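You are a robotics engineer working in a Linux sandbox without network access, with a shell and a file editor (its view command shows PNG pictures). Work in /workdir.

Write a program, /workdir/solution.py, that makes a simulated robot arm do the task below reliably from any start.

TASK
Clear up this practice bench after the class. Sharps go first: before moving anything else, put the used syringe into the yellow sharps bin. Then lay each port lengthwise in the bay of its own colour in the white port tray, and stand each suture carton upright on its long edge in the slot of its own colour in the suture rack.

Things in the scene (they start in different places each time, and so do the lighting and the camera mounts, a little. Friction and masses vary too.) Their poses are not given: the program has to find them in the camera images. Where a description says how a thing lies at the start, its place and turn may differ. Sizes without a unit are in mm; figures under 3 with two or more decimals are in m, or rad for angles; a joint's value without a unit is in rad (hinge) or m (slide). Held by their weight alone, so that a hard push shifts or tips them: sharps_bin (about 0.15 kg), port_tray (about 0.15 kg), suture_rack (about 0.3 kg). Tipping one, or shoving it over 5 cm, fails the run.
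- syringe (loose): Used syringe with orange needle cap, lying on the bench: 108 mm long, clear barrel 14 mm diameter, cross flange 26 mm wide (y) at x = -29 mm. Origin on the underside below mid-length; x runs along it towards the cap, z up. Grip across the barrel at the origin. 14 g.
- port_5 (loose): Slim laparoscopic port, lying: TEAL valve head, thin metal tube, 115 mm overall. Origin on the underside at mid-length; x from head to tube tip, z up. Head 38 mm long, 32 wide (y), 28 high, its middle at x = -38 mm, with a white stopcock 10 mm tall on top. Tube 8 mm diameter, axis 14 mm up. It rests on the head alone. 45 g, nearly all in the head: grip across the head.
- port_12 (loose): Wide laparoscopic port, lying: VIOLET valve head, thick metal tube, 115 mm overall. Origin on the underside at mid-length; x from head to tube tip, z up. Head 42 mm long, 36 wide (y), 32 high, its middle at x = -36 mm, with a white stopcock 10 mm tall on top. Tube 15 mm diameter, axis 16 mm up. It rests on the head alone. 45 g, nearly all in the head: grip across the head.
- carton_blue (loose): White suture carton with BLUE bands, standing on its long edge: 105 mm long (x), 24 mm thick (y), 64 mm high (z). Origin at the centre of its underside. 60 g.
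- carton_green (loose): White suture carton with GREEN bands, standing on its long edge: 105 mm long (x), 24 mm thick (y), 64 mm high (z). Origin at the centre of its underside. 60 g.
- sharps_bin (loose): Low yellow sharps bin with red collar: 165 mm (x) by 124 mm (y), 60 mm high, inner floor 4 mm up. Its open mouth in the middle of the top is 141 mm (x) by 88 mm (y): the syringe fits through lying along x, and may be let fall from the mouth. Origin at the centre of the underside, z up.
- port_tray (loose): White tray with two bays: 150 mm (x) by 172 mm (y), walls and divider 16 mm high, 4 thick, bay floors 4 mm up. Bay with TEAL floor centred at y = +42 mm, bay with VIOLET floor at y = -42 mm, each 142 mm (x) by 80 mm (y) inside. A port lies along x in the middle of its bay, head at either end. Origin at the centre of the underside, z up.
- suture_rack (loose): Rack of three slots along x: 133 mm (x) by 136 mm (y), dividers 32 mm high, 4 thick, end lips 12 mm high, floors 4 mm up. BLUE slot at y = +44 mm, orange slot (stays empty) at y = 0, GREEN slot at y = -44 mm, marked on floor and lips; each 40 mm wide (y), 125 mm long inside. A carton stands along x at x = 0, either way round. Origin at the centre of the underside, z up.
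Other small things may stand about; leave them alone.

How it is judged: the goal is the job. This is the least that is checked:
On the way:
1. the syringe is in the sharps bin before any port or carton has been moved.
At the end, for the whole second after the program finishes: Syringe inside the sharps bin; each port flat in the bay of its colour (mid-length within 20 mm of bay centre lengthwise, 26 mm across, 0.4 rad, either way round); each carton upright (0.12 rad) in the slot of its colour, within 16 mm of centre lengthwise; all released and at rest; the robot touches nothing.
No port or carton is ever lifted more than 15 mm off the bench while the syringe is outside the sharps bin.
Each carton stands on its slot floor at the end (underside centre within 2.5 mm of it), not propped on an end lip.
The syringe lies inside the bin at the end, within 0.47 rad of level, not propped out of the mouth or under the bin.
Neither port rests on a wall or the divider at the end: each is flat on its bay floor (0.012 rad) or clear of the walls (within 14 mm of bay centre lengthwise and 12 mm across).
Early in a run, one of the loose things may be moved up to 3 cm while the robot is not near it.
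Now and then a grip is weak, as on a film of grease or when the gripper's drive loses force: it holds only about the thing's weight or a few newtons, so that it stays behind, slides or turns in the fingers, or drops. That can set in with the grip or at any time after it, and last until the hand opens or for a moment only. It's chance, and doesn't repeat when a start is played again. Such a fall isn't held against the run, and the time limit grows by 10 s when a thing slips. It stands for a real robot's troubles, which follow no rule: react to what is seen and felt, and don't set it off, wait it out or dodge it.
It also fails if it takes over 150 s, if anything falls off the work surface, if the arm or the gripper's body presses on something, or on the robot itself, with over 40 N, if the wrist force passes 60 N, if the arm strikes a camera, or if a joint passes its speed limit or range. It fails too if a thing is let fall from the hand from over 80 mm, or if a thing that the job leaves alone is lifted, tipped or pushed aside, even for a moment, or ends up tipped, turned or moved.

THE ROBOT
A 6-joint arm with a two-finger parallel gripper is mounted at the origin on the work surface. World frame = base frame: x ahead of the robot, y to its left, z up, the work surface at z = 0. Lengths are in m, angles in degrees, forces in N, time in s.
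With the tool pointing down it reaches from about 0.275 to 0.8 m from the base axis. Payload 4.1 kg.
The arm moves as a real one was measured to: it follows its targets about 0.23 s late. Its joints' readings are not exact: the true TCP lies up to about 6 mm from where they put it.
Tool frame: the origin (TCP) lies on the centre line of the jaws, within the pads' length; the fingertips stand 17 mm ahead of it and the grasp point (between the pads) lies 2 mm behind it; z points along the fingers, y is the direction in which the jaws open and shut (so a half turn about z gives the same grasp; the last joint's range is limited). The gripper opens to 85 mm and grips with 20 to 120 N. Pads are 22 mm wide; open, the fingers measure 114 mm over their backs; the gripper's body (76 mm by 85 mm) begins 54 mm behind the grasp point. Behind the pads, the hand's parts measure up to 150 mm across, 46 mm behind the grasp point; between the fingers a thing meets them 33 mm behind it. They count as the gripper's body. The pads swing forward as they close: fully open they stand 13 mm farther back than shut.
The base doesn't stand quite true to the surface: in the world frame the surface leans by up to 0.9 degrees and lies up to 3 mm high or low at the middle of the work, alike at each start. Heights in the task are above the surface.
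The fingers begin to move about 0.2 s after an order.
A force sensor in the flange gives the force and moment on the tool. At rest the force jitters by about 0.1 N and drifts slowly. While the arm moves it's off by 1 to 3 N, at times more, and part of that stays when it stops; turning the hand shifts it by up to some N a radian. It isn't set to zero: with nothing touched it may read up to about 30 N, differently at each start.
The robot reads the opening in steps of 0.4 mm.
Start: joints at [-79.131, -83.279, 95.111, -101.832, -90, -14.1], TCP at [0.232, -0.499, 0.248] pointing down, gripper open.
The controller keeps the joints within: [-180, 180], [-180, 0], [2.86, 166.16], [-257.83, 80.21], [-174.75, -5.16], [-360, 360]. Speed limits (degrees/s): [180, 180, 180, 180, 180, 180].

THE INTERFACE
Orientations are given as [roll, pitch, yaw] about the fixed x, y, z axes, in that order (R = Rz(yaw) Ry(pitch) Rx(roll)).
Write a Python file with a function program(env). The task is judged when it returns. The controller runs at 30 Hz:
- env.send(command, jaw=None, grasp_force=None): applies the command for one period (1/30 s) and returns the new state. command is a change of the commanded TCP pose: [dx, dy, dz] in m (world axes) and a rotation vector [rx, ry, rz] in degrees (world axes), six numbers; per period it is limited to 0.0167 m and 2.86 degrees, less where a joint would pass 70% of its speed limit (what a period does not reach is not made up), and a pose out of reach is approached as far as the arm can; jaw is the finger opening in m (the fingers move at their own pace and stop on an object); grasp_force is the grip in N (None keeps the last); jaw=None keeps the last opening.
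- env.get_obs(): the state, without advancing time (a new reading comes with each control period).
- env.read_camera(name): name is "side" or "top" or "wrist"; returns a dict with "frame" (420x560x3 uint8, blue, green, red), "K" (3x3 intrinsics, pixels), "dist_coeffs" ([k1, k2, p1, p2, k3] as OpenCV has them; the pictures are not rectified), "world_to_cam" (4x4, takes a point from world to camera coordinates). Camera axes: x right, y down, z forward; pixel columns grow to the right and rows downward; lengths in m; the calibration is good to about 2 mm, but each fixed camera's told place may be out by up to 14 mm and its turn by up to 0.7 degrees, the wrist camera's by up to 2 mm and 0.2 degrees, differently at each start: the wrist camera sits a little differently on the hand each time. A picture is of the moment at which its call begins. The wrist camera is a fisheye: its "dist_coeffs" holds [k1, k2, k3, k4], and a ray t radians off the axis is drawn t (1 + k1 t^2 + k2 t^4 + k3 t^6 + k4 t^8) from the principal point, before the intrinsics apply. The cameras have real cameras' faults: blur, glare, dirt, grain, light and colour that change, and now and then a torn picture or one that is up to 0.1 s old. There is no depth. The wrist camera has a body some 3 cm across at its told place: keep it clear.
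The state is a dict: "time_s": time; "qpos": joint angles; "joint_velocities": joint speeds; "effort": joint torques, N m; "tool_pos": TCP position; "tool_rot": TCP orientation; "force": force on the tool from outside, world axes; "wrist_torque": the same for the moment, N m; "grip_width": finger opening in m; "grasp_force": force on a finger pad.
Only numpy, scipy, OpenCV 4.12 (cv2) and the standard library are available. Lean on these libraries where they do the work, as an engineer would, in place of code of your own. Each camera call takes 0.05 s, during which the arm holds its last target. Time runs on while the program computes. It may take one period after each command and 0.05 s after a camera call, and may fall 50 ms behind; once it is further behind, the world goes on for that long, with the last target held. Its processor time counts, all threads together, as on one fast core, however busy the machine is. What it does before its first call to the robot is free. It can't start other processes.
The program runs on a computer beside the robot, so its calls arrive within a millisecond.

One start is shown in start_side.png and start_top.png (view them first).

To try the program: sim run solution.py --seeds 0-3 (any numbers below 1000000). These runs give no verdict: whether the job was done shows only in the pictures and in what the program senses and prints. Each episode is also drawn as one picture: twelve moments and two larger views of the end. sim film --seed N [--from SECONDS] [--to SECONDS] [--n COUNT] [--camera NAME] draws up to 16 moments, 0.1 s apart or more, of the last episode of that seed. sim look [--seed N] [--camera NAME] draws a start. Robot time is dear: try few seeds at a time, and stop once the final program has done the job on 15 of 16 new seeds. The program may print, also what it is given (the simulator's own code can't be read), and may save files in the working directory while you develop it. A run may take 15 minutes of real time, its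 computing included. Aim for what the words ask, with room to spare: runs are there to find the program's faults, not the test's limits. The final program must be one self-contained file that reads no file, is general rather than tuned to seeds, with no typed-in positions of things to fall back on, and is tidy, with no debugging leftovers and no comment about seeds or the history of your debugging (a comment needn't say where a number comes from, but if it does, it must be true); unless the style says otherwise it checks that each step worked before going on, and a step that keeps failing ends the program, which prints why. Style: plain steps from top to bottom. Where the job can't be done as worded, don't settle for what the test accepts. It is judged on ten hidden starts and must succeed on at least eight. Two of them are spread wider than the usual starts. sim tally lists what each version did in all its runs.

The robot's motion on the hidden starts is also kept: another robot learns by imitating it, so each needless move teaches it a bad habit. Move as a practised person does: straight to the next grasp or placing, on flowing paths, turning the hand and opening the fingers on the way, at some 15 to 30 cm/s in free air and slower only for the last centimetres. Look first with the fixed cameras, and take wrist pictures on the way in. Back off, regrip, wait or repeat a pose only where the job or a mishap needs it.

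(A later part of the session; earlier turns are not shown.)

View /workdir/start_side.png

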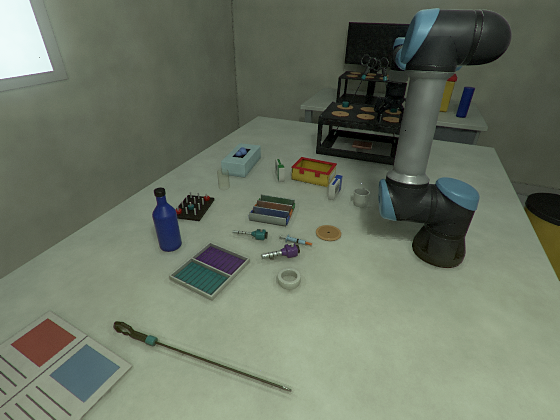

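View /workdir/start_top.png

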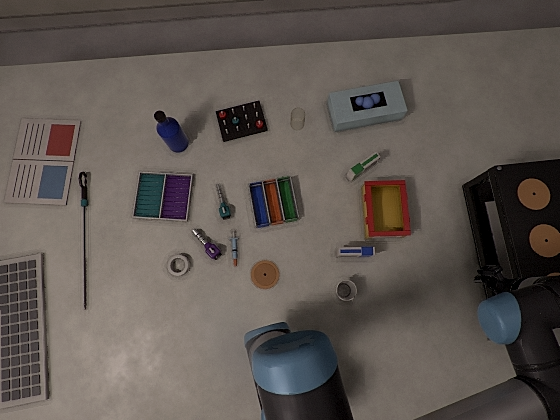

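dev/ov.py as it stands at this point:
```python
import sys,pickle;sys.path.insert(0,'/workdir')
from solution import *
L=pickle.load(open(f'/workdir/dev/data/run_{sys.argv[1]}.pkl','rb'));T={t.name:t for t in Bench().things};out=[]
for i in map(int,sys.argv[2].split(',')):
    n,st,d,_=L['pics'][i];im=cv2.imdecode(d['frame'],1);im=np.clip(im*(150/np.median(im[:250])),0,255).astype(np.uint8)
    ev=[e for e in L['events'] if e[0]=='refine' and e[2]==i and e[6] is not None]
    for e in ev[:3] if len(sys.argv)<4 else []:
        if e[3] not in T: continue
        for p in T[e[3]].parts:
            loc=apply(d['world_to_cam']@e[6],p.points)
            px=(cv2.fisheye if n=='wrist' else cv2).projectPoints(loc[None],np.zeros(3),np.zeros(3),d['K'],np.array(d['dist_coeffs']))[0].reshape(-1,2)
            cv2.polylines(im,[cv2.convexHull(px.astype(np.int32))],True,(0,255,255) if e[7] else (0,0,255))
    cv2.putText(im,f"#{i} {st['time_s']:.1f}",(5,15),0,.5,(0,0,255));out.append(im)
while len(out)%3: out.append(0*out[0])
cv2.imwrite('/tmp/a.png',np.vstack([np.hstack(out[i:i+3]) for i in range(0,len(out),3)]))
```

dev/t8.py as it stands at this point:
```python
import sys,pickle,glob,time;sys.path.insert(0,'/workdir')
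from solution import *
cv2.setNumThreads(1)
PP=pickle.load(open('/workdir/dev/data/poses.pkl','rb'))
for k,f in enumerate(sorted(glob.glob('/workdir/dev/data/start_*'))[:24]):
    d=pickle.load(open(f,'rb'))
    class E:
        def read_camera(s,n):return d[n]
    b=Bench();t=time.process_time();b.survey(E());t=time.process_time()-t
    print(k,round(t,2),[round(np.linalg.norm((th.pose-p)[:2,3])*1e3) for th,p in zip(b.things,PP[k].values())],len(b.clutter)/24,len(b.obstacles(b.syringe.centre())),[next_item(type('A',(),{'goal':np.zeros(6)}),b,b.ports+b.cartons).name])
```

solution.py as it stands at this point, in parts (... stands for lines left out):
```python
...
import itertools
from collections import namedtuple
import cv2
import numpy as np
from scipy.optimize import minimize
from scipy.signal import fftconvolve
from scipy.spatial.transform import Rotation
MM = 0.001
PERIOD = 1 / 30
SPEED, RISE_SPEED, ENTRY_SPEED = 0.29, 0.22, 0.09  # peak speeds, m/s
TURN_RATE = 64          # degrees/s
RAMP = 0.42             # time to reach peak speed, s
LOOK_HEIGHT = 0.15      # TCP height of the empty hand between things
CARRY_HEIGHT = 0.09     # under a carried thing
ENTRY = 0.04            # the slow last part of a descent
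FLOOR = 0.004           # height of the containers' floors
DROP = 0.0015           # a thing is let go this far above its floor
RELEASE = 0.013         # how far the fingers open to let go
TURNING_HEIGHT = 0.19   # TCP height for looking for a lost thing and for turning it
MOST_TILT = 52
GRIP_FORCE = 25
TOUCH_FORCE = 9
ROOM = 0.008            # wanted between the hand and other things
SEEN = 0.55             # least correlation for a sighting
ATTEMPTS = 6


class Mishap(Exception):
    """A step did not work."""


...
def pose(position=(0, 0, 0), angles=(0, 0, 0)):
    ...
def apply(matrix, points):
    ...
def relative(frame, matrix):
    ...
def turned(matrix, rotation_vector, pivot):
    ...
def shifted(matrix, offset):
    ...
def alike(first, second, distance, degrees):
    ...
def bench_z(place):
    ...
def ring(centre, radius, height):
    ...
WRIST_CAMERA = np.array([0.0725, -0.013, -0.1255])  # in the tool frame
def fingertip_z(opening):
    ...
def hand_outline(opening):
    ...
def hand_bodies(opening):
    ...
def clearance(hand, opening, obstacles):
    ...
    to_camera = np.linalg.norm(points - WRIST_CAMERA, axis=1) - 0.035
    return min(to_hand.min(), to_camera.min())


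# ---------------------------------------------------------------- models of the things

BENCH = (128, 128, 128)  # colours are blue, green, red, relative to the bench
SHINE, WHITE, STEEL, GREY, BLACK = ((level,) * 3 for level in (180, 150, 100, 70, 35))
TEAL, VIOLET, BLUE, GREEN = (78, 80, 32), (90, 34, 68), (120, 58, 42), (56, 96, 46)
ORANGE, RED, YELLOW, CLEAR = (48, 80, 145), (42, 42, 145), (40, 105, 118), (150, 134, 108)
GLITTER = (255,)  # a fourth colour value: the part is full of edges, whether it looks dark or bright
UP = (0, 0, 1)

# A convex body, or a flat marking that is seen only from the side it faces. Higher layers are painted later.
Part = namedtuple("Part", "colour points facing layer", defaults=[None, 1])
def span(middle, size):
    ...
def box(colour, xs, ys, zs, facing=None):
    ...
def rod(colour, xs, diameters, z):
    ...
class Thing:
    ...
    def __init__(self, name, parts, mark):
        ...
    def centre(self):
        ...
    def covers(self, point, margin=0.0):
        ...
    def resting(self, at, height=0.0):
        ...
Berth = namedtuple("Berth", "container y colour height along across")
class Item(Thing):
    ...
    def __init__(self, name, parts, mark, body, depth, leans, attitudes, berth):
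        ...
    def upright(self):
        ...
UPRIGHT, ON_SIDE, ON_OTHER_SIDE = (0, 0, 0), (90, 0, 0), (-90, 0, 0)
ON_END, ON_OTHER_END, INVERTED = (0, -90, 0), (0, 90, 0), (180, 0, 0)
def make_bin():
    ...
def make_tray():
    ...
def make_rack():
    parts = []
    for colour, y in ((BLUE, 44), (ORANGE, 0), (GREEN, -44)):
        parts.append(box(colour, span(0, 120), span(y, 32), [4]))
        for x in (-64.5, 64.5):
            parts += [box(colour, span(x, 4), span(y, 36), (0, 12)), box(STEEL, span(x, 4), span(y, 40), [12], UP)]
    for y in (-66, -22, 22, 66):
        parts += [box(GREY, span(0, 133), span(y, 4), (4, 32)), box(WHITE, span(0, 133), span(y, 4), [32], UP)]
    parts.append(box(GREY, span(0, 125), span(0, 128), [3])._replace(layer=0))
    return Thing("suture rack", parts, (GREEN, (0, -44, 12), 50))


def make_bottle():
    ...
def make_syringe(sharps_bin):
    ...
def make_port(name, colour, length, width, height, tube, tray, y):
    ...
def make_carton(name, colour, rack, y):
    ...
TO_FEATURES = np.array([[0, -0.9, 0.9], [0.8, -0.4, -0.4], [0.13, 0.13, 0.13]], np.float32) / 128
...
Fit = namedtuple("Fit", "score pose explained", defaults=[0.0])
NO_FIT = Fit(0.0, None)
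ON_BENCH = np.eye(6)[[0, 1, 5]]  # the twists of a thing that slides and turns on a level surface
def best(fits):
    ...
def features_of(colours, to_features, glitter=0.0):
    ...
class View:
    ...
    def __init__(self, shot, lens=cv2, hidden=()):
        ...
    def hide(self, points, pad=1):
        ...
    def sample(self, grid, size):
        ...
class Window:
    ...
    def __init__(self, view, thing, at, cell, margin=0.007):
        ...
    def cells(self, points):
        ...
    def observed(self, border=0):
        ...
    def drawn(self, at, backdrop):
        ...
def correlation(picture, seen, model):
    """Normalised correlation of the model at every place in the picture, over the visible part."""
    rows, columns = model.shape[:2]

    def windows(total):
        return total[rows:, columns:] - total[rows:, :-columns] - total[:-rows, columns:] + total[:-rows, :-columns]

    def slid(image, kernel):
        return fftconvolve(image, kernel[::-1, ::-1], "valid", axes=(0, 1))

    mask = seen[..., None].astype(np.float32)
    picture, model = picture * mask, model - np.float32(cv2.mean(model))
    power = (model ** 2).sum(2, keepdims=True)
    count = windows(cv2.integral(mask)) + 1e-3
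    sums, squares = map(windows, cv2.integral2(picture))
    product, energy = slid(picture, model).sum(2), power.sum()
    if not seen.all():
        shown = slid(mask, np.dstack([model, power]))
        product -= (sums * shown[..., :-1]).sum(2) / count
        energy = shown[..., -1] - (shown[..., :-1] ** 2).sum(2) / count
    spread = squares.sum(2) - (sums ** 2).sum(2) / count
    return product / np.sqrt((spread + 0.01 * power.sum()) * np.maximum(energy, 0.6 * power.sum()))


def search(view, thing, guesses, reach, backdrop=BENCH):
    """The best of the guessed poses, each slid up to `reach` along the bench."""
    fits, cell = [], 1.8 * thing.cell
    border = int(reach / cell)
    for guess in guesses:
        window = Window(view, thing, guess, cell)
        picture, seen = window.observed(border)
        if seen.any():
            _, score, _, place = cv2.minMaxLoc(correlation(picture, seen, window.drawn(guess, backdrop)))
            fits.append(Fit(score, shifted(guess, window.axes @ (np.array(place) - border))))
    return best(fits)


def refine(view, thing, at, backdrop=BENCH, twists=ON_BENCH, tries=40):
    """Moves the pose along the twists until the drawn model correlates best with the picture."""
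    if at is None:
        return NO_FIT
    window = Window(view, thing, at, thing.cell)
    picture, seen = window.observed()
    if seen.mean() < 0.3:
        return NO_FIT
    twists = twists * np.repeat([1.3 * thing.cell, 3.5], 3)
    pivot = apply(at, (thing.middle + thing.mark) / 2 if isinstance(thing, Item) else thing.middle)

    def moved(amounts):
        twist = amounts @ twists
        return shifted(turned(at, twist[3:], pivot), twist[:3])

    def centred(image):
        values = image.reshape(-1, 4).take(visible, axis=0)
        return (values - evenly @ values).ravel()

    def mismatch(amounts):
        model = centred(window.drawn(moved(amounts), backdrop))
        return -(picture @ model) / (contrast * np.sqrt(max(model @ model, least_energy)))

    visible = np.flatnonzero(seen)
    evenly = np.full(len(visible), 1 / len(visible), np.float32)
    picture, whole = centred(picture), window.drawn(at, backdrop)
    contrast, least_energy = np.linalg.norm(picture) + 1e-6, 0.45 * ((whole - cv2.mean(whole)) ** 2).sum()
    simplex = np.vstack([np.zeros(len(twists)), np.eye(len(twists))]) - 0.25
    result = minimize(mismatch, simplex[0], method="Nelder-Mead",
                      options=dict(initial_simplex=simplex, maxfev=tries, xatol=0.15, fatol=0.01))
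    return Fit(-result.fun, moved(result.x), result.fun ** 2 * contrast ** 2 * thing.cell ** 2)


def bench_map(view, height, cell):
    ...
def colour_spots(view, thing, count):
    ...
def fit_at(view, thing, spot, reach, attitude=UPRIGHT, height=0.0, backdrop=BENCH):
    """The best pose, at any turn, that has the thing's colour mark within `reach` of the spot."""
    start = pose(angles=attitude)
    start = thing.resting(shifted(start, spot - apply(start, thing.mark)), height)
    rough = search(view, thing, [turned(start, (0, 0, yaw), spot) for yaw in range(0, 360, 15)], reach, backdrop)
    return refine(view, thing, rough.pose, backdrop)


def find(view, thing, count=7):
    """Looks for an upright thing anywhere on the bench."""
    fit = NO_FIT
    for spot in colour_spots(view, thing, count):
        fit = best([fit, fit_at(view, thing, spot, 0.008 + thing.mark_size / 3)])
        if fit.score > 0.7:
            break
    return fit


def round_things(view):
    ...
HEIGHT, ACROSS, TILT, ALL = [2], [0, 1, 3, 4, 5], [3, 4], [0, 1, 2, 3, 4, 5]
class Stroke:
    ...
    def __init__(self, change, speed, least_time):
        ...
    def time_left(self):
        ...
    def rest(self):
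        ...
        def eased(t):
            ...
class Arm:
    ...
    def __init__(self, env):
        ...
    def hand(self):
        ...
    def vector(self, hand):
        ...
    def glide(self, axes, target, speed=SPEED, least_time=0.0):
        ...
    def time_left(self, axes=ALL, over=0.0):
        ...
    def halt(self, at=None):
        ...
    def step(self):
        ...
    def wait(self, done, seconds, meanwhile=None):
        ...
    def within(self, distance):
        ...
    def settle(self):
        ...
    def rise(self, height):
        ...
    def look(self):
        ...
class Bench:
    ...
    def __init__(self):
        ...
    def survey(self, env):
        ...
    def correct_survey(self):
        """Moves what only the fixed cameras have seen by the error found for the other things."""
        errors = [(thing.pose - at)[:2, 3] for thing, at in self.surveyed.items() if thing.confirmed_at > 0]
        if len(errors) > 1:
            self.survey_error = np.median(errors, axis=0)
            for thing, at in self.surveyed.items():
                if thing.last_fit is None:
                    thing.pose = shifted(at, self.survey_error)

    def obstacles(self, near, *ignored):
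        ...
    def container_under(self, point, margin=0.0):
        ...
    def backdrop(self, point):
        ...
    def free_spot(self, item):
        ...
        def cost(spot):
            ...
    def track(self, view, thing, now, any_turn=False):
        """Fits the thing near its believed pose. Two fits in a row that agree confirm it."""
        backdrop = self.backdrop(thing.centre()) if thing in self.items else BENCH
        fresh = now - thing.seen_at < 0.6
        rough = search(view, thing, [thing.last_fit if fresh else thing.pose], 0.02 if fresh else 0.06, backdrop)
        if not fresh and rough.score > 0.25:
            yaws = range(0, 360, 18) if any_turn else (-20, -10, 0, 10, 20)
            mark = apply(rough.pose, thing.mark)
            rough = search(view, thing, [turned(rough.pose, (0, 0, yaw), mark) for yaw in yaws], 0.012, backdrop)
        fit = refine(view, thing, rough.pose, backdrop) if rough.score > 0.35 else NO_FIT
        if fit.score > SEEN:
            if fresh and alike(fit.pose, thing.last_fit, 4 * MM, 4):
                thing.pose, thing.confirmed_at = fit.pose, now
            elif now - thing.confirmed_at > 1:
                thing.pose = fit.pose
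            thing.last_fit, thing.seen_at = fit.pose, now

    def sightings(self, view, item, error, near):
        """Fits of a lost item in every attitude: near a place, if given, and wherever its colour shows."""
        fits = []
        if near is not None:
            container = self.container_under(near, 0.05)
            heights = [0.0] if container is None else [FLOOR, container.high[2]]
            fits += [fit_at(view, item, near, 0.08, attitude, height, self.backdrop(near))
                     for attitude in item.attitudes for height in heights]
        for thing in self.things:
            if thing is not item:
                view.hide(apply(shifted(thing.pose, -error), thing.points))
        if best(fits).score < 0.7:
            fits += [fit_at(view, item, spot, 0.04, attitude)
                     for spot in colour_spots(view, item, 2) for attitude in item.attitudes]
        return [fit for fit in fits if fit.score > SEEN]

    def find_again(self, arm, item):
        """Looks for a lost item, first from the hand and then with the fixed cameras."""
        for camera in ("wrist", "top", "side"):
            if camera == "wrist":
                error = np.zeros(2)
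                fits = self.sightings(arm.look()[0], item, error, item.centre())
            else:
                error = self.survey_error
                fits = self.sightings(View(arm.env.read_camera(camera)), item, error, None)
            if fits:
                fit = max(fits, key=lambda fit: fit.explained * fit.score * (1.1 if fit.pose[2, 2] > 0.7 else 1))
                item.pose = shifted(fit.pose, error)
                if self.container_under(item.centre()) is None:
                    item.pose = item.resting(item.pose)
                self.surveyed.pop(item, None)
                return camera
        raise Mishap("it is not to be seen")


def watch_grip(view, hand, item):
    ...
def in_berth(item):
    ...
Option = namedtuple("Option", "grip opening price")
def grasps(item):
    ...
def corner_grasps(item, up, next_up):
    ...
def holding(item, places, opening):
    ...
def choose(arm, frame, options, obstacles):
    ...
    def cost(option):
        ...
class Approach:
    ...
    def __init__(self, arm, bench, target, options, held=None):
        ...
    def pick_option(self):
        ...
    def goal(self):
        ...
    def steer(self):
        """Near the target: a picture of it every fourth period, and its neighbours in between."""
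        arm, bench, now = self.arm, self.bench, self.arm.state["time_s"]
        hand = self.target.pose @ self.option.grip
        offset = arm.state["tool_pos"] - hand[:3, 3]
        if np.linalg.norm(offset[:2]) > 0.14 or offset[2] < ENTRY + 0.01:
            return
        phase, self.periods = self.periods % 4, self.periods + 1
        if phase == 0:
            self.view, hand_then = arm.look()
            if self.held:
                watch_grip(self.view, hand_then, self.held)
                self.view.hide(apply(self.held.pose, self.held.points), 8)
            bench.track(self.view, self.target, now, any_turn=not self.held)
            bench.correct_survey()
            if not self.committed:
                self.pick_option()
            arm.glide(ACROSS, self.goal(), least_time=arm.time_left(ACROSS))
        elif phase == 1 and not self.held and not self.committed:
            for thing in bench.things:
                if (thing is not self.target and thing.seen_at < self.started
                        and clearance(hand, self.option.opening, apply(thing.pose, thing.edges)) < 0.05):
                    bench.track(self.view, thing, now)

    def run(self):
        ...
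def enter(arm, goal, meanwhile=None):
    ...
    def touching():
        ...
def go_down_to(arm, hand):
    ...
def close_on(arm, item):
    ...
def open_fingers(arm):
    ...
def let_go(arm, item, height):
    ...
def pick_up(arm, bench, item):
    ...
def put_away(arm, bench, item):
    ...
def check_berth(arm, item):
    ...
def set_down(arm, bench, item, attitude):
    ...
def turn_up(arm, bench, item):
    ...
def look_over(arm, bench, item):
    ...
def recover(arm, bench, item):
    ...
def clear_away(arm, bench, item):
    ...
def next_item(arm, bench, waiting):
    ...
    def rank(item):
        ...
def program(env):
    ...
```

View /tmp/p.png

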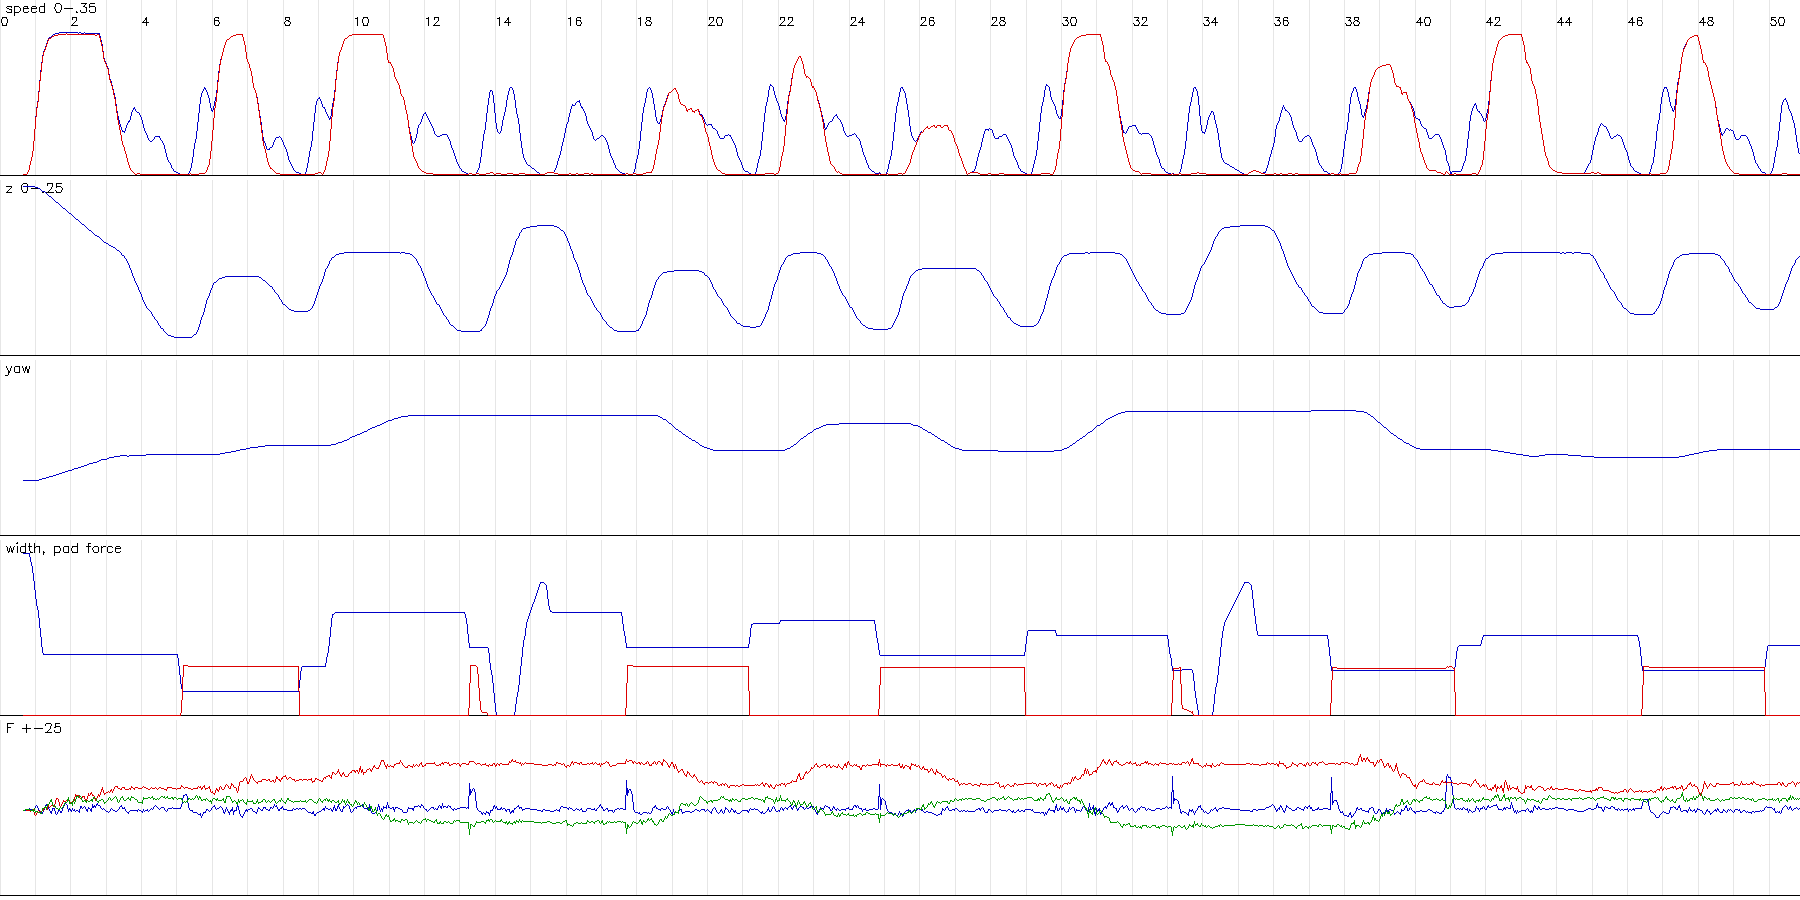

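```bash
cd /workdir; python3 dev/ov.py b_930 79,81,83,84,101,103,104,105,60
```

View /tmp/a.png

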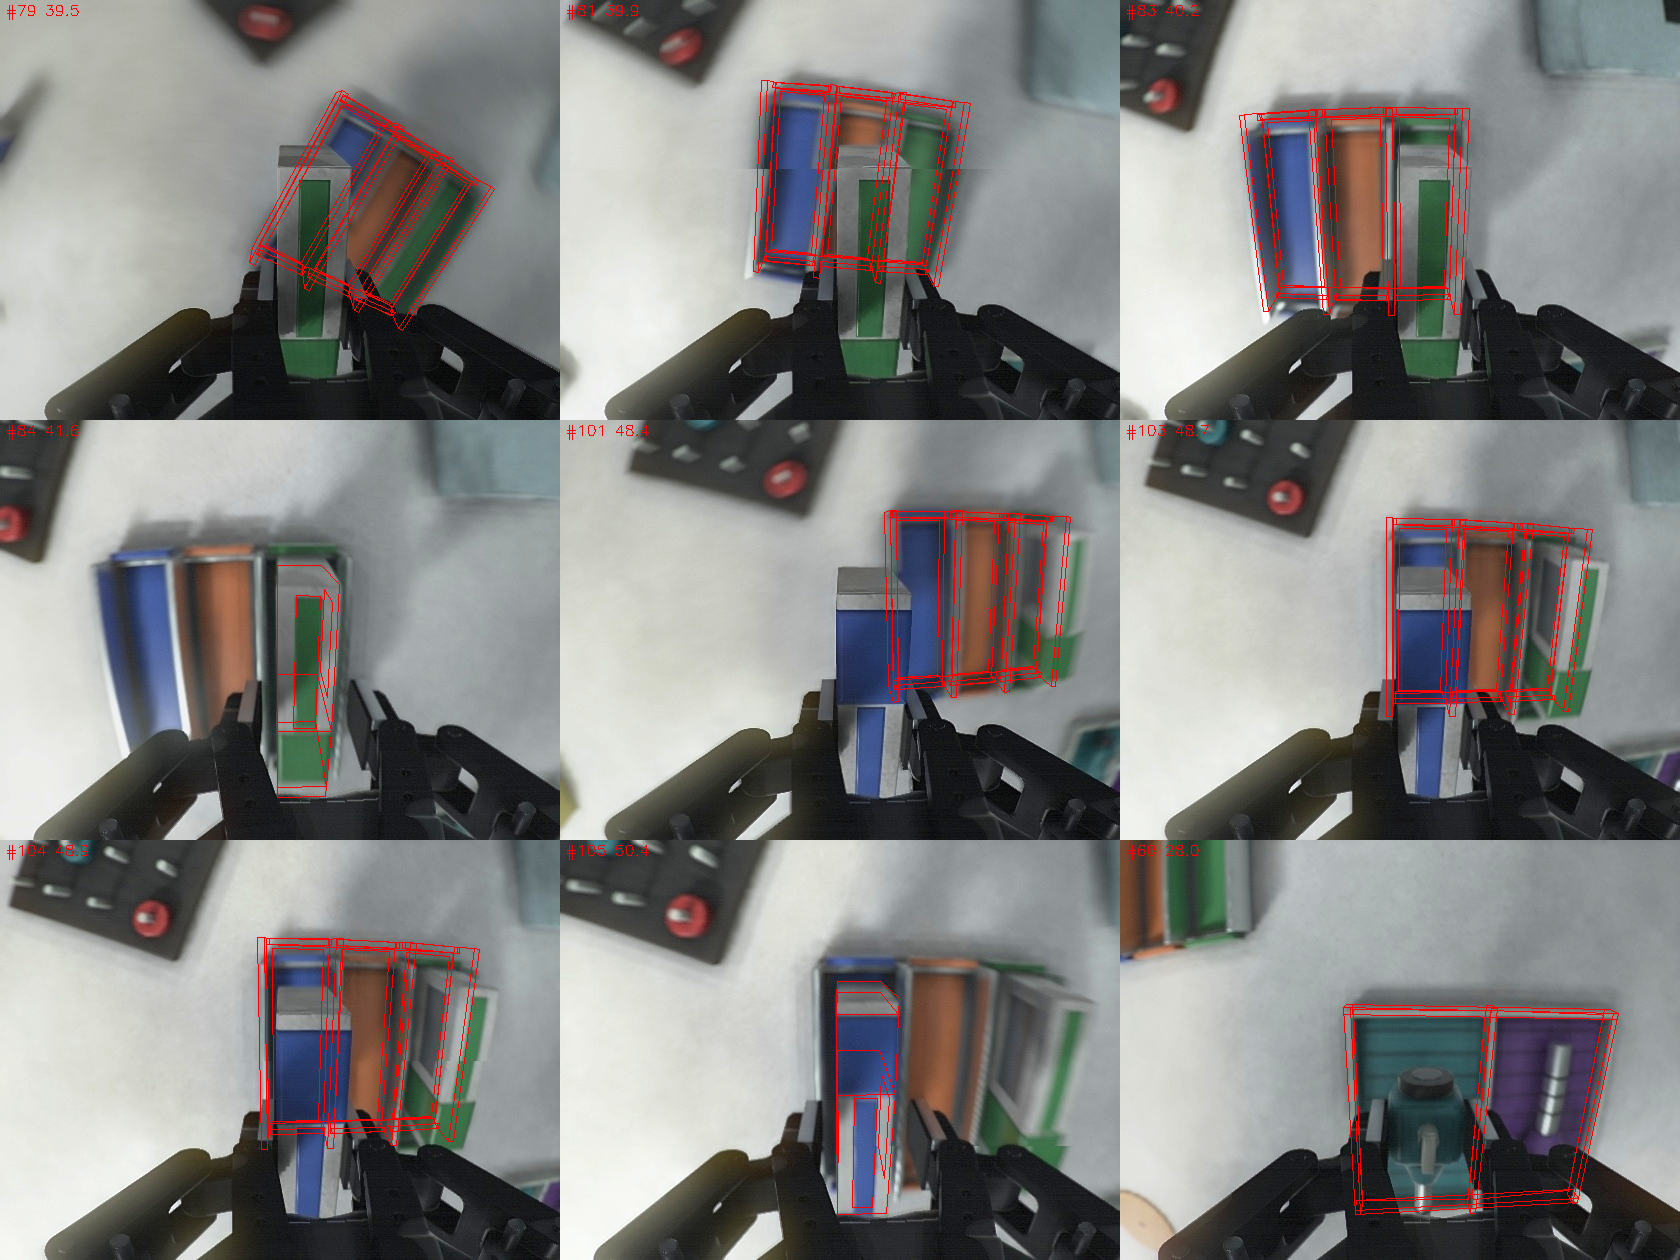

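```bash
cd /workdir; cat > dev/t10.py <<'E'
import sys,pickle,glob,os;sys.path.insert(0,'/workdir')
from solution import *
cv2.setNumThreads(1);np.set_printoptions(precision=1,suppress=True,linewidth=220)
def yaw(p):return np.degrees(np.arctan2(p[1,0],p[0,0]))
def wv(s,d,extra=()):
    if d['frame'].ndim<3:d=dict(d,frame=cv2.imdecode(d['frame'],1))
    H=pose(s['tool_pos'],s['tool_rot']);return View(d,cv2.fisheye,[apply(H,b) for b in hand_bodies(s['grip_width'])]),H
B=Bench();rack=B.containers[2];g=pose((.681,-.101,.009),(0,0,1));T={t.name:t for t in B.things}
V=[wv(s,d)[0] for n,s,d in pickle.load(open('/workdir/dev/data/survey.pkl','rb'))[1] if n=='rack']
pics=pickle.load(open(sorted(glob.glob('/workdir/dev/data/touch*'),key=os.path.getmtime)[0],'rb'))[1]
V+=[wv(s,d)[0] for s,d in pics if np.linalg.norm(s['tool_pos'][:2]-g[:2,3])<.15][::2]
L=pickle.load(open('/workdir/dev/data/run_b_930.pkl','rb'))
for i in [*range(78,84),*range(99,105)]:
    n,s,d,P=L['pics'][i];v,H=wv(s,d)
    for k,(p,ih) in P.items():
        if ih is not None: v.hide(apply(H@ih,T[k].points),8)
        elif 'carton' in k and i>90: v.hide(apply(p,T[k].points),3)
    V.append(v)
out=[]
for v in V:
    f=refine(v,rack,search(v,rack,[g],.02).pose)
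    print(round(f.score,2),f.pose is not None and ((f.pose-g)[:2,3]*1e3,round(yaw(f.pose),1)))
for v in (V[0],V[1],V[5],V[7]):
    grid=np.array([[0,-.0004,.681+.09],[-.0004,0,-.101+.08],[0,0,.009+.012]])
    im=np.clip(v.sample(grid,(400,450))[0][...,:3]@np.linalg.inv(TO_FEATURES).T*1.4,0,255).astype(np.uint8)
    im[::25,:8]=(0,0,255);out.append(im)
cv2.imwrite('/tmp/a.png',np.hstack(out))
E
OMP_NUM_THREADS=1 python3 dev/t10.py
```

View /tmp/a.png

```text
0.9 (array([-2.3,  1.4]), np.float64(0.8))
0.89 (array([-1.6,  0.9]), np.float64(0.9))
0.78 (array([-2.9, -0.6]), np.float64(1.3))
0.8 (array([ 0. , -0.6]), np.float64(1.1))
0.81 (array([-2.9, -0.2]), np.float64(1.7))
0.81 (array([-1.8, -0.9]), np.float64(2.2))
0.83 (array([-2.7, -0.6]), np.float64(1.7))
0.85 (array([-0.9,  0.3]), np.float64(1.1))
0.88 (array([-4.2,  0.2]), np.float64(1.1))
0.91 (array([-6.8,  0.5]), np.float64(0.8))
0.77 (array([ 5.5, -1.5]), np.float64(0.5))
0.79 (array([ 6.6, -0.2]), np.float64(-0.9))
0.76 (array([ 9.3, -0.6]), np.float64(1.0))
0.78 (array([11.9, -4.5]), np.float64(4.7))
0.87 (array([ 8.2, -0.5]), np.float64(0.9))
0.86 (array([7.5, 0.2]), np.float64(1.9))
0.81 (array([ 2.4, -0.8]), np.float64(0.1))
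0.86 (array([ 1.6, -0.7]), np.float64(0.3))
0.88 (array([ 3.3, -0.5]), np.float64(1.9))
0.84 (array([14.1, -0.2]), np.float64(1.0))
0.0 False
0.0 False
```

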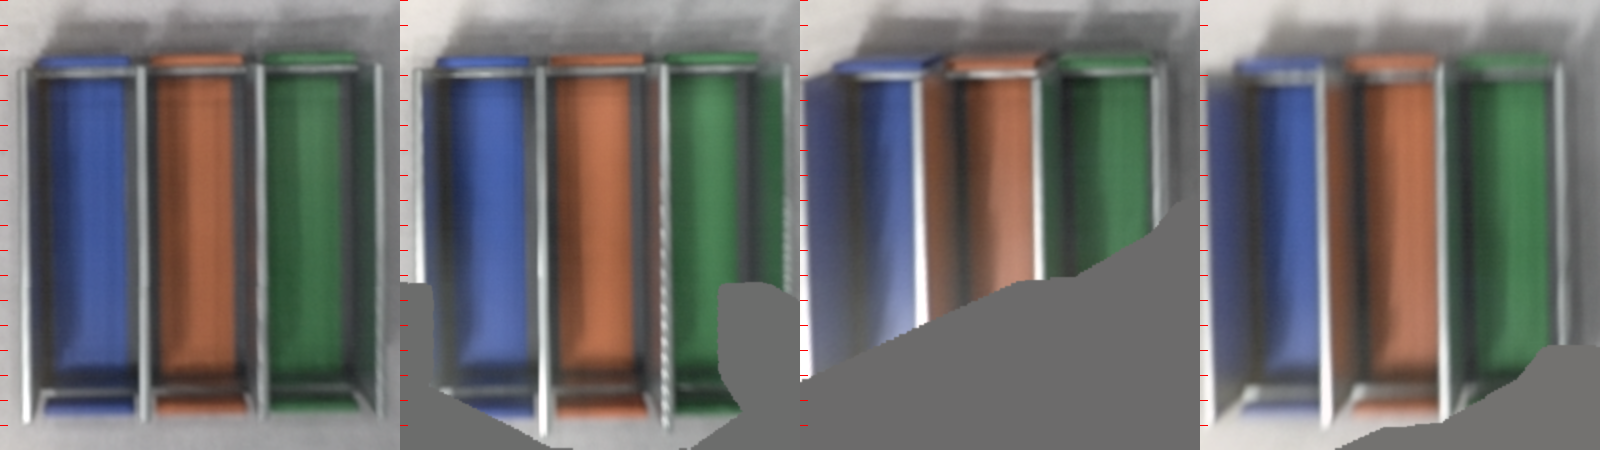

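```bash
cd /workdir; python3 - <<'E'
s=open('solution.py').read()
a=s.index("        parts.append(box(colour, span(0, 120)");b=s.index("    for y in (-66, -22")
s=s[:a]+'''        parts.append(box(colour, span(0, 118), span(y, 31), [4]))
        parts += [box(colour, span(x, 4.5), span(y, 36), (0, 13)) for x in (-68.8, 68.8)]
    for x in (-64.5, 64.5):
        parts += [box(GREY, span(x, 4), span(0, 128), (4, 12)), box(WHITE, span(x, 4), span(0, 128), [12], UP)]
'''+s[b:]
s=s.replace("box(GREY, span(0, 125), span(0, 128), [3])","box(DARK, span(0, 125), span(0, 128), [3])").replace("STEEL, GREY, BLACK = ((level,) * 3 for level in (180, 150, 100, 70, 35))","STEEL, GREY, DARK, BLACK = ((level,) * 3 for level in (180, 150, 100, 70, 50, 35))")
open('solution.py','w').write(s)
E
OMP_NUM_THREADS=1 python3 dev/t10.py; OMP_NUM_THREADS=1 python3 dev/t8.py
```

```text
0.93 (array([-2.7,  0.8]), np.float64(0.4))
0.92 (array([-3.6,  0.7]), np.float64(1.0))
0.8 (array([-3.2, -0.5]), np.float64(1.5))
0.81 (array([-2.9, -0.6]), np.float64(1.7))
0.81 (array([-3.8, -0.4]), np.float64(1.5))
0.82 (array([-4.1, -0.7]), np.float64(1.8))
0.84 (array([-3.2, -0.2]), np.float64(0.9))
0.87 (array([-3. , -0.3]), np.float64(1.0))
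0.9 (array([-4. ,  0.3]), np.float64(1.0))
0.92 (array([-3.6,  0.7]), np.float64(0.5))
0.78 (array([-1.8, -1.4]), np.float64(0.7))
0.77 (array([ 7.8, -0.4]), np.float64(-1.5))
0.75 (array([10.5,  0.2]), np.float64(-0.8))
0.77 (array([11.2, -4. ]), np.float64(4.0))
0.84 (array([9. , 0.1]), np.float64(0.9))
0.84 (array([ 6.1, -0. ]), np.float64(1.1))
0.83 (array([ 0.1, -1.4]), np.float64(0.5))
0.89 (array([-0.5, -1.7]), np.float64(1.0))
0.91 (array([-1.5, -1.5]), np.float64(0.8))
0.82 (array([13.5, -0.4]), np.float64(0.5))
0.64 (array([13.8, -0.7]), np.float64(1.9))
0.57 (array([13.5,  0.5]), np.float64(2.0))
0 1.53 [1, 0, 2, 1, 1, 1, 2, 1] 13.0 1273 ['violet port']
1 3.49 [0, 0, 10, 0, 0, 1, 3, 1] 13.0 1796 ['teal port']
2 3.6 [1, 1, 5, 0, 1, 3, 1, 0] 13.0 791 ['teal port']
3 1.58 [0, 1, 2, 0, 1, 0, 0, 1] 9.0 1303 ['teal port']
4 3.01 [0, 0, 5, 1, 0, 1, 2, 0] 2.0 2532 ['violet port']
5 2.48 [0, 1, 4, 0, 0, 2, 2, 0] 13.0 1478 ['violet port']
6 1.51 [0, 0, 2, 0, 0, 2, 1, 0] 13.0 1750 ['teal port']
7 3.14 [1, 1, 13, 0, 0, 1, 2, 17] 13.0 2189 ['violet port']
8 1.68 [0, 0, 1, 1, 0, 1, 1, 0] 13.0 1152 ['violet port']
9 1.73 [0, 1, 6, 0, 0, 2, 1, 0] 13.0 2490 ['violet port']
10 1.27 [1, 1, 1, 1, 0, 1, 0, 0] 13.0 1897 ['teal port']
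11 2.74 [1, 1, 11, 1, 0, 1, 1, 0] 13.0 1457 ['teal port']
12 1.86 [1, 2, 2, 0, 0, 1, 1, 0] 13.0 2236 ['teal port']
13 1.59 [1, 1, 3, 1, 1, 0, 2, 0] 13.0 2245 ['teal port']
14 2.03 [0, 1, 6, 0, 0, 2, 2, 0] 13.0 1219 ['teal port']
15 3.34 [1, 1, 2, 0, 0, 2, 2, 21] 13.0 1747 ['violet port']
16 1.84 [0, 1, 1, 0, 0, 4, 0, 1] 13.0 1393 ['violet port']
17 2.41 [0, 0, 1, 0, 0, 1, 69, 1] 13.0 1551 ['violet port']
18 1.55 [1, 0, 5, 0, 1, 1, 3, 0] 13.0 2186 ['violet port']
19 1.99 [0, 0, 2, 0, 1, 5, 0, 0] 13.0 2402 ['teal port']
20 1.84 [0, 0, 1, 1, 1, 1, 1, 0] 13.0 681 ['teal port']
21 3.08 [1, 2, 4, 0, 0, 2, 3, 0] 4.0 1583 ['violet port']
22 2.48 [0, 1, 5, 0, 1, 1, 0, 0] 15.0 1037 ['violet port']
23 2.72 [0, 1, 3, 0, 1, 5, 0, 1] 4.0 1842 ['violet port']
```

```bash
cd /workdir; cat > dev/t11.py <<'E'
src=open('/workdir/dev/t10.py').read().split("out=[]")[0];exec(src)
out=[]
for k in (11,14,15,19,20):
    v=V[k];g0=shifted(g,(-.002,0));w=Window(v,rack,g0,rack.cell,.02);P,seen=w.observed();p=P[seen]-P[seen].mean(0)
    print(k)
    for dx in range(-6,19,3):
        m=w.drawn(shifted(g0,(dx*1e-3,0)),BENCH)[seen];m=m-m.mean(0)
        print('  ',dx,round(float((p*m).sum()/np.sqrt((p*p).sum()*(m*m).sum())),3),((p*m).sum(0)/np.sqrt((p*p).sum(0)*(m*m).sum(0))*100))
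    im=np.vstack([P,w.drawn(g0,BENCH)]);c=np.clip(im[...,:3]@np.linalg.inv(TO_FEATURES).T*1.3,0,255).astype(np.uint8)
    out.append(cv2.resize(c,(330,640),interpolation=cv2.INTER_NEAREST))
cv2.imwrite('/tmp/a.png',np.hstack(out))
E
OMP_NUM_THREADS=1 python3 dev/t11.py
```

View /tmp/a.png

```text
11
   -6 0.721 [86.5 81.7 72.2 34.1]
   -3 0.762 [89.1 88.1 75.5 42.7]
   0 0.78 [89.3 89.4 79.2 49.2]
   3 0.751 [86.3 83.9 79.2 48.1]
   6 0.742 [85.5 82.3 80.1 43.3]
   9 0.741 [85.5 83.1 81.2 38.6]
   12 0.747 [86.3 85.  81.9 34.5]
   15 0.731 [85.4 83.5 81.1 27.7]
   18 0.704 [83.4 80.7 78.5 20.8]
14
   -6 0.817 [91.  91.9 73.  62.7]
   -3 0.839 [94.5 94.2 74.5 64.3]
   0 0.843 [94.3 94.5 76.7 63.9]
   3 0.828 [91.6 92.9 77.6 63.1]
   6 0.819 [90.9 92.1 78.  59.4]
   9 0.819 [91.4 91.6 78.9 59. ]
   12 0.82 [92.3 91.4 78.7 60. ]
   15 0.809 [90.7 90.3 77.4 60.8]
   18 0.788 [88.4 88.5 75.2 58.2]
15
   -6 0.813 [89.7 90.4 71.9 69.2]
   -3 0.842 [93.8 93.  75.3 71.5]
   0 0.845 [93.8 93.2 77.7 70.9]
   3 0.823 [90.7 91.4 78.9 64.5]
   6 0.814 [89.6 90.6 79.8 61.2]
   9 0.811 [90.  90.6 78.5 58.3]
   12 0.821 [91.4 91.5 79.1 60.8]
   15 0.812 [89.9 90.4 78.  62.4]
   18 0.8 [88.5 89.2 76.7 61.8]
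19
   -6 0.801 [93.5 89.3 59.2 41.8]
   -3 0.843 [95.5 94.1 65.4 54.2]
   0 0.869 [97.1 96.7 70.5 60. ]
   3 0.863 [95.8 94.9 74.9 62. ]
   6 0.825 [92.4 90.5 72.  56. ]
   9 0.829 [92.5 91.5 75.3 49.9]
   12 0.828 [91.9 91.5 76.9 47.2]
   15 0.826 [91.9 91.6 77.2 42.5]
   18 0.792 [88.9 88.3 74.  35.3]
20
   -6 0.705 [89.  85.4 60.4 52.9]
   -3 0.749 [92.3 90.5 65.7 61. ]
   0 0.78 [95.5 94.2 68.6 64.3]
   3 0.775 [93.6 90.9 74.6 65.4]
   6 0.744 [90.1 86.8 73.  60.5]
   9 0.741 [89.2 87.6 76.  52. ]
   12 0.741 [88.8 88.  77.9 49.4]
   15 0.738 [89.  88.4 77.8 44.1]
   18 0.704 [85.8 84.4 76.9 38.3]
```

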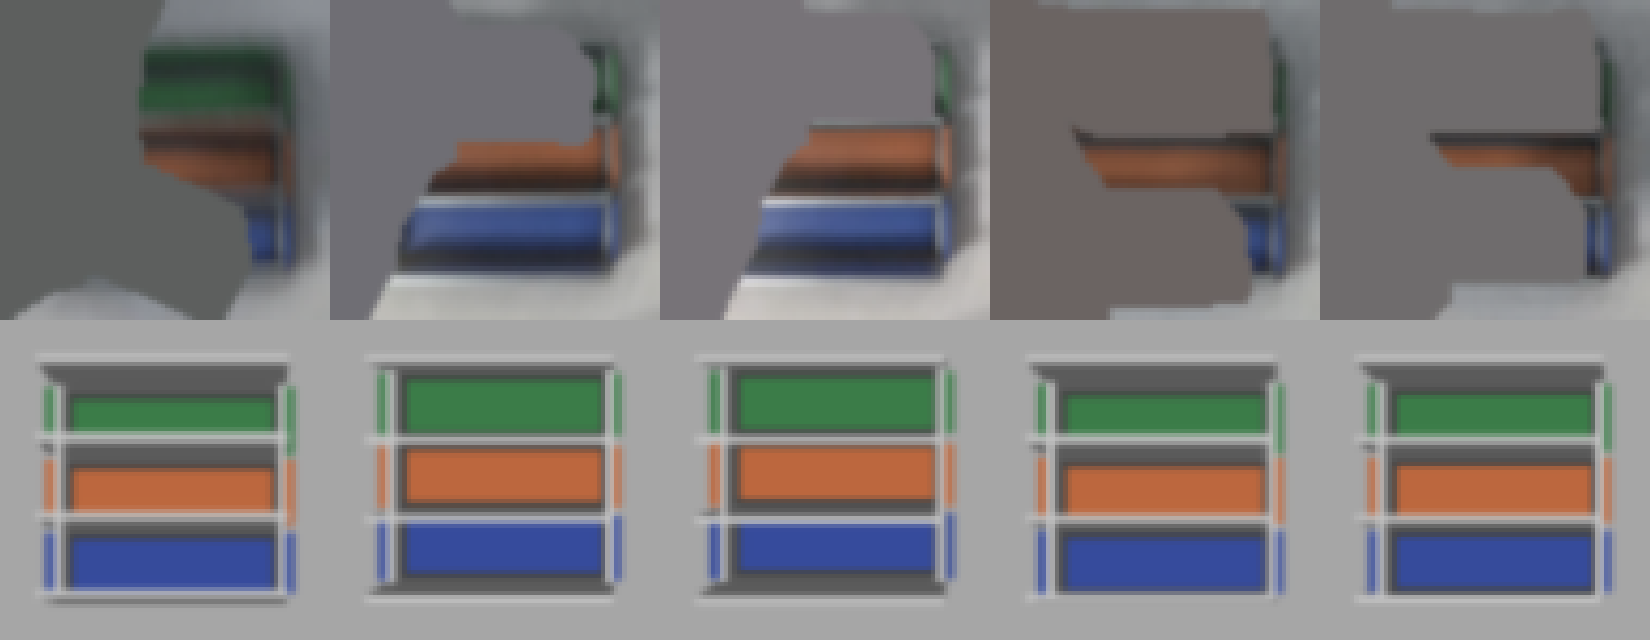

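```bash
cd /workdir; python3 - <<'E'
s=open('solution.py').read()
def rep(a,b):
    global s
    assert s.count(a)==1,(a,s.count(a));s=s.replace(a,b)
rep("np.maximum(energy, 0.6 * power.sum())","np.maximum(energy, LEAST_SHOWN * power.sum())")
rep("ATTEMPTS = 6","LEAST_SHOWN = 0.25      # share of a model's contrast that must be in view\nATTEMPTS = 6")
rep('''def search(view, thing, guesses, reach, backdrop=BENCH):
    """The best of the guessed poses, each slid up to `reach` along the bench."""
    fits, cell = [], 1.8 * thing.cell''','''def search(view, thing, guesses, reach, backdrop=BENCH, coarseness=1.8):
    """The best of the guessed poses, each slid up to `reach` along the bench."""
    fits, cell = [], coarseness * thing.cell''')
rep("    if seen.mean() < 0.3:","    if seen.mean() < 0.15:")
rep("np.sqrt(max(model @ model, least_energy)))","np.linalg.norm(model) + 1e-6)")
rep("    contrast, least_energy = np.linalg.norm(picture) + 1e-6, 0.45 * ((whole - cv2.mean(whole)) ** 2).sum()\n",
"""    if (centred(whole) ** 2).sum() < (0.45 if isinstance(thing, Item) else LEAST_SHOWN) * ((whole - cv2.mean(whole)) ** 2).sum():
        return NO_FIT
    contrast = np.linalg.norm(picture)
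""")
rep('''    rough = search(view, thing, [turned(start, (0, 0, yaw), spot) for yaw in range(0, 360, 15)], reach, backdrop)
    return refine(view, thing, rough.pose, backdrop)''','''    return search(view, thing, [turned(start, (0, 0, yaw), spot) for yaw in range(0, 360, 15)], reach, backdrop)''')
rep('"""The best pose, at any turn,','"""The best rough pose, at any turn,')
rep('''        if fit.score > 0.7:
            break
    return fit
''','''        if fit.score > 0.68:
            break
    return refine(view, thing, fit.pose)
''')
a=s.index("        fresh = now - thing.seen_at");b=s.index("    def sightings")
s=s[:a]+'''        fresh = now - thing.seen_at < 0.6
        guess = thing.last_fit
        if not fresh:
            rough = search(view, thing, [thing.pose], 0.06, backdrop)
            if rough.score < 0.25:
                return
            yaws = range(0, 360, 18) if any_turn else (-20, -10, 0, 10, 20)
            mark = apply(rough.pose, thing.mark)
            guess = search(view, thing, [turned(rough.pose, (0, 0, yaw), mark) for yaw in yaws], 0.012, backdrop).pose
        fit = refine(view, thing, search(view, thing, [guess], 0.02, backdrop, 1.0).pose, backdrop) if guess is not None else NO_FIT
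        if fit.score > SEEN:
            if fresh and alike(fit.pose, thing.last_fit, 4 * MM, 4):
                thing.pose, thing.confirmed_at = fit.pose, now
            elif thing.confirmed_at < 0 and alike(fit.pose, thing.pose, 0.07, 12):
                thing.pose = fit.pose
            thing.last_fit, thing.seen_at = fit.pose, now

'''+s[b:]
a=s.index("        fits = []\n        if near is not None");b=s.index("    def find_again")
s=s[:a]+'''        fits = []
        if near is not None:
            container, backdrop = self.container_under(near, 0.05), self.backdrop(near)
            heights = [0.0] if container is None else [FLOOR, container.high[2]]
            rough = [fit_at(view, item, near, 0.08, attitude, height, backdrop)
                     for attitude in item.attitudes for height in heights]
            fits += [refine(view, item, fit.pose, backdrop) for fit in rough if fit.score > best(rough).score - 0.12]
        for thing in self.things:
            if thing is not item:
                view.hide(apply(shifted(thing.pose, -error), thing.points))
        if best(fits).score < 0.7:
            rough = [fit_at(view, item, spot, 0.04, attitude)
                     for spot in colour_spots(view, item, 2) for attitude in item.attitudes]
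            fits += [refine(view, item, fit.pose) for fit in rough if fit.score > best(rough).score - 0.12]
        return [fit for fit in fits if fit.score > SEEN]

'''+s[b:]
rep('''                self.view.hide(apply(self.held.pose, self.held.points), 8)
            bench.track(self.view, self.target, now, any_turn=not self.held)''','''                for item in bench.items:
                    if item is self.held or self.target.covers(item.centre()):
                        self.view.hide(apply(item.pose, item.points), 5)
            bench.track(self.view, self.target, now, any_turn=not self.held and self.target.confirmed_at < 0)''')
rep("                if thing.last_fit is None:\n","                if thing.seen_at < 0:\n")
open('solution.py','w').write(s)
s=open('dev/t10.py').read().replace("search(v,rack,[g],.02).pose","search(v,rack,[g],.02,BENCH,1.0).pose")
open('dev/t10.py','w').write(s)
E
OMP_NUM_THREADS=1 python3 dev/t10.py; OMP_NUM_THREADS=1 python3 dev/t8.py
```

```text
0.93 (array([-3.2,  1.2]), np.float64(0.8))
0.92 (array([-3. ,  0.9]), np.float64(0.7))
0.8 (array([-2.9, -0.3]), np.float64(1.3))
0.82 (array([-2.6, -0.3]), np.float64(1.0))
0.81 (array([-3.8, -0.4]), np.float64(2.1))
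0.82 (array([-4.7, -0.7]), np.float64(2.0))
0.84 (array([-3.3, -0.5]), np.float64(1.7))
0.87 (array([-3. , -0.3]), np.float64(0.8))
0.9 (array([-2.7,  0.5]), np.float64(1.2))
0.92 (array([-3.6,  0.3]), np.float64(0.5))
0.8 (array([-1.8, -2.1]), np.float64(1.0))
0.83 (array([-2.6, -1.3]), np.float64(0.6))
0.85 (array([-2.9, -0.7]), np.float64(-0.0))
0.84 (array([-2.2, -4.8]), np.float64(3.0))
0.89 (array([-3.1, -0.7]), np.float64(1.2))
0.88 (array([-2.7, -0.2]), np.float64(1.1))
0.83 (array([-0.3, -1.6]), np.float64(1.4))
0.89 (array([-0.5, -1.7]), np.float64(1.0))
0.91 (array([-1.4,  0. ]), np.float64(1.0))
0.92 (array([-1.3,  0.5]), np.float64(1.1))
0.0 False
0.0 False
0 1.08 [1, 0, 2, 1, 1, 1, 2, 1] 13.0 1273 ['violet port']
1 1.93 [0, 0, 10, 0, 0, 1, 3, 1] 13.0 1796 ['teal port']
2 1.93 [1, 1, 5, 0, 1, 3, 1, 0] 13.0 791 ['teal port']
3 1.25 [0, 1, 2, 0, 1, 0, 0, 1] 9.0 1303 ['teal port']
4 2.12 [0, 0, 5, 1, 0, 1, 2, 0] 2.0 2532 ['violet port']
5 1.45 [0, 1, 4, 0, 0, 2, 2, 0] 13.0 1478 ['violet port']
6 1.02 [0, 0, 2, 0, 0, 2, 1, 0] 13.0 1750 ['teal port']
7 1.57 [1, 1, 13, 0, 0, 1, 2, 17] 13.0 2189 ['violet port']
8 1.57 [0, 0, 1, 1, 0, 1, 1, 0] 13.0 1152 ['violet port']
9 1.13 [0, 1, 6, 0, 0, 2, 1, 0] 13.0 2490 ['violet port']
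10 0.85 [1, 1, 1, 1, 0, 1, 0, 0] 13.0 1897 ['teal port']
11 1.09 [1, 1, 11, 1, 0, 1, 1, 0] 13.0 1457 ['teal port']
12 1.93 [1, 2, 2, 0, 0, 1, 1, 0] 13.0 2236 ['teal port']
13 1.47 [1, 1, 3, 1, 1, 0, 2, 0] 13.0 2245 ['teal port']
14 1.38 [0, 1, 6, 0, 0, 2, 2, 0] 13.0 1219 ['teal port']
15 1.64 [1, 1, 2, 0, 0, 2, 2, 21] 13.0 1747 ['violet port']
16 2.49 [0, 1, 1, 0, 0, 4, 0, 1] 13.0 1393 ['violet port']
17 1.31 [0, 0, 1, 0, 0, 1, 69, 1] 13.0 1551 ['violet port']
18 1.17 [1, 0, 5, 0, 1, 1, 3, 0] 13.0 2186 ['violet port']
19 1.82 [0, 0, 2, 0, 1, 5, 0, 0] 13.0 2402 ['teal port']
20 1.67 [0, 0, 1, 1, 1, 1, 1, 0] 13.0 681 ['teal port']
21 2.66 [1, 2, 4, 0, 0, 2, 3, 0] 4.0 1583 ['violet port']
22 2.43 [0, 1, 5, 0, 1, 1, 0, 0] 15.0 1037 ['violet port']
23 2.11 [0, 1, 3, 0, 1, 5, 0, 1] 4.0 1842 ['violet port']
```

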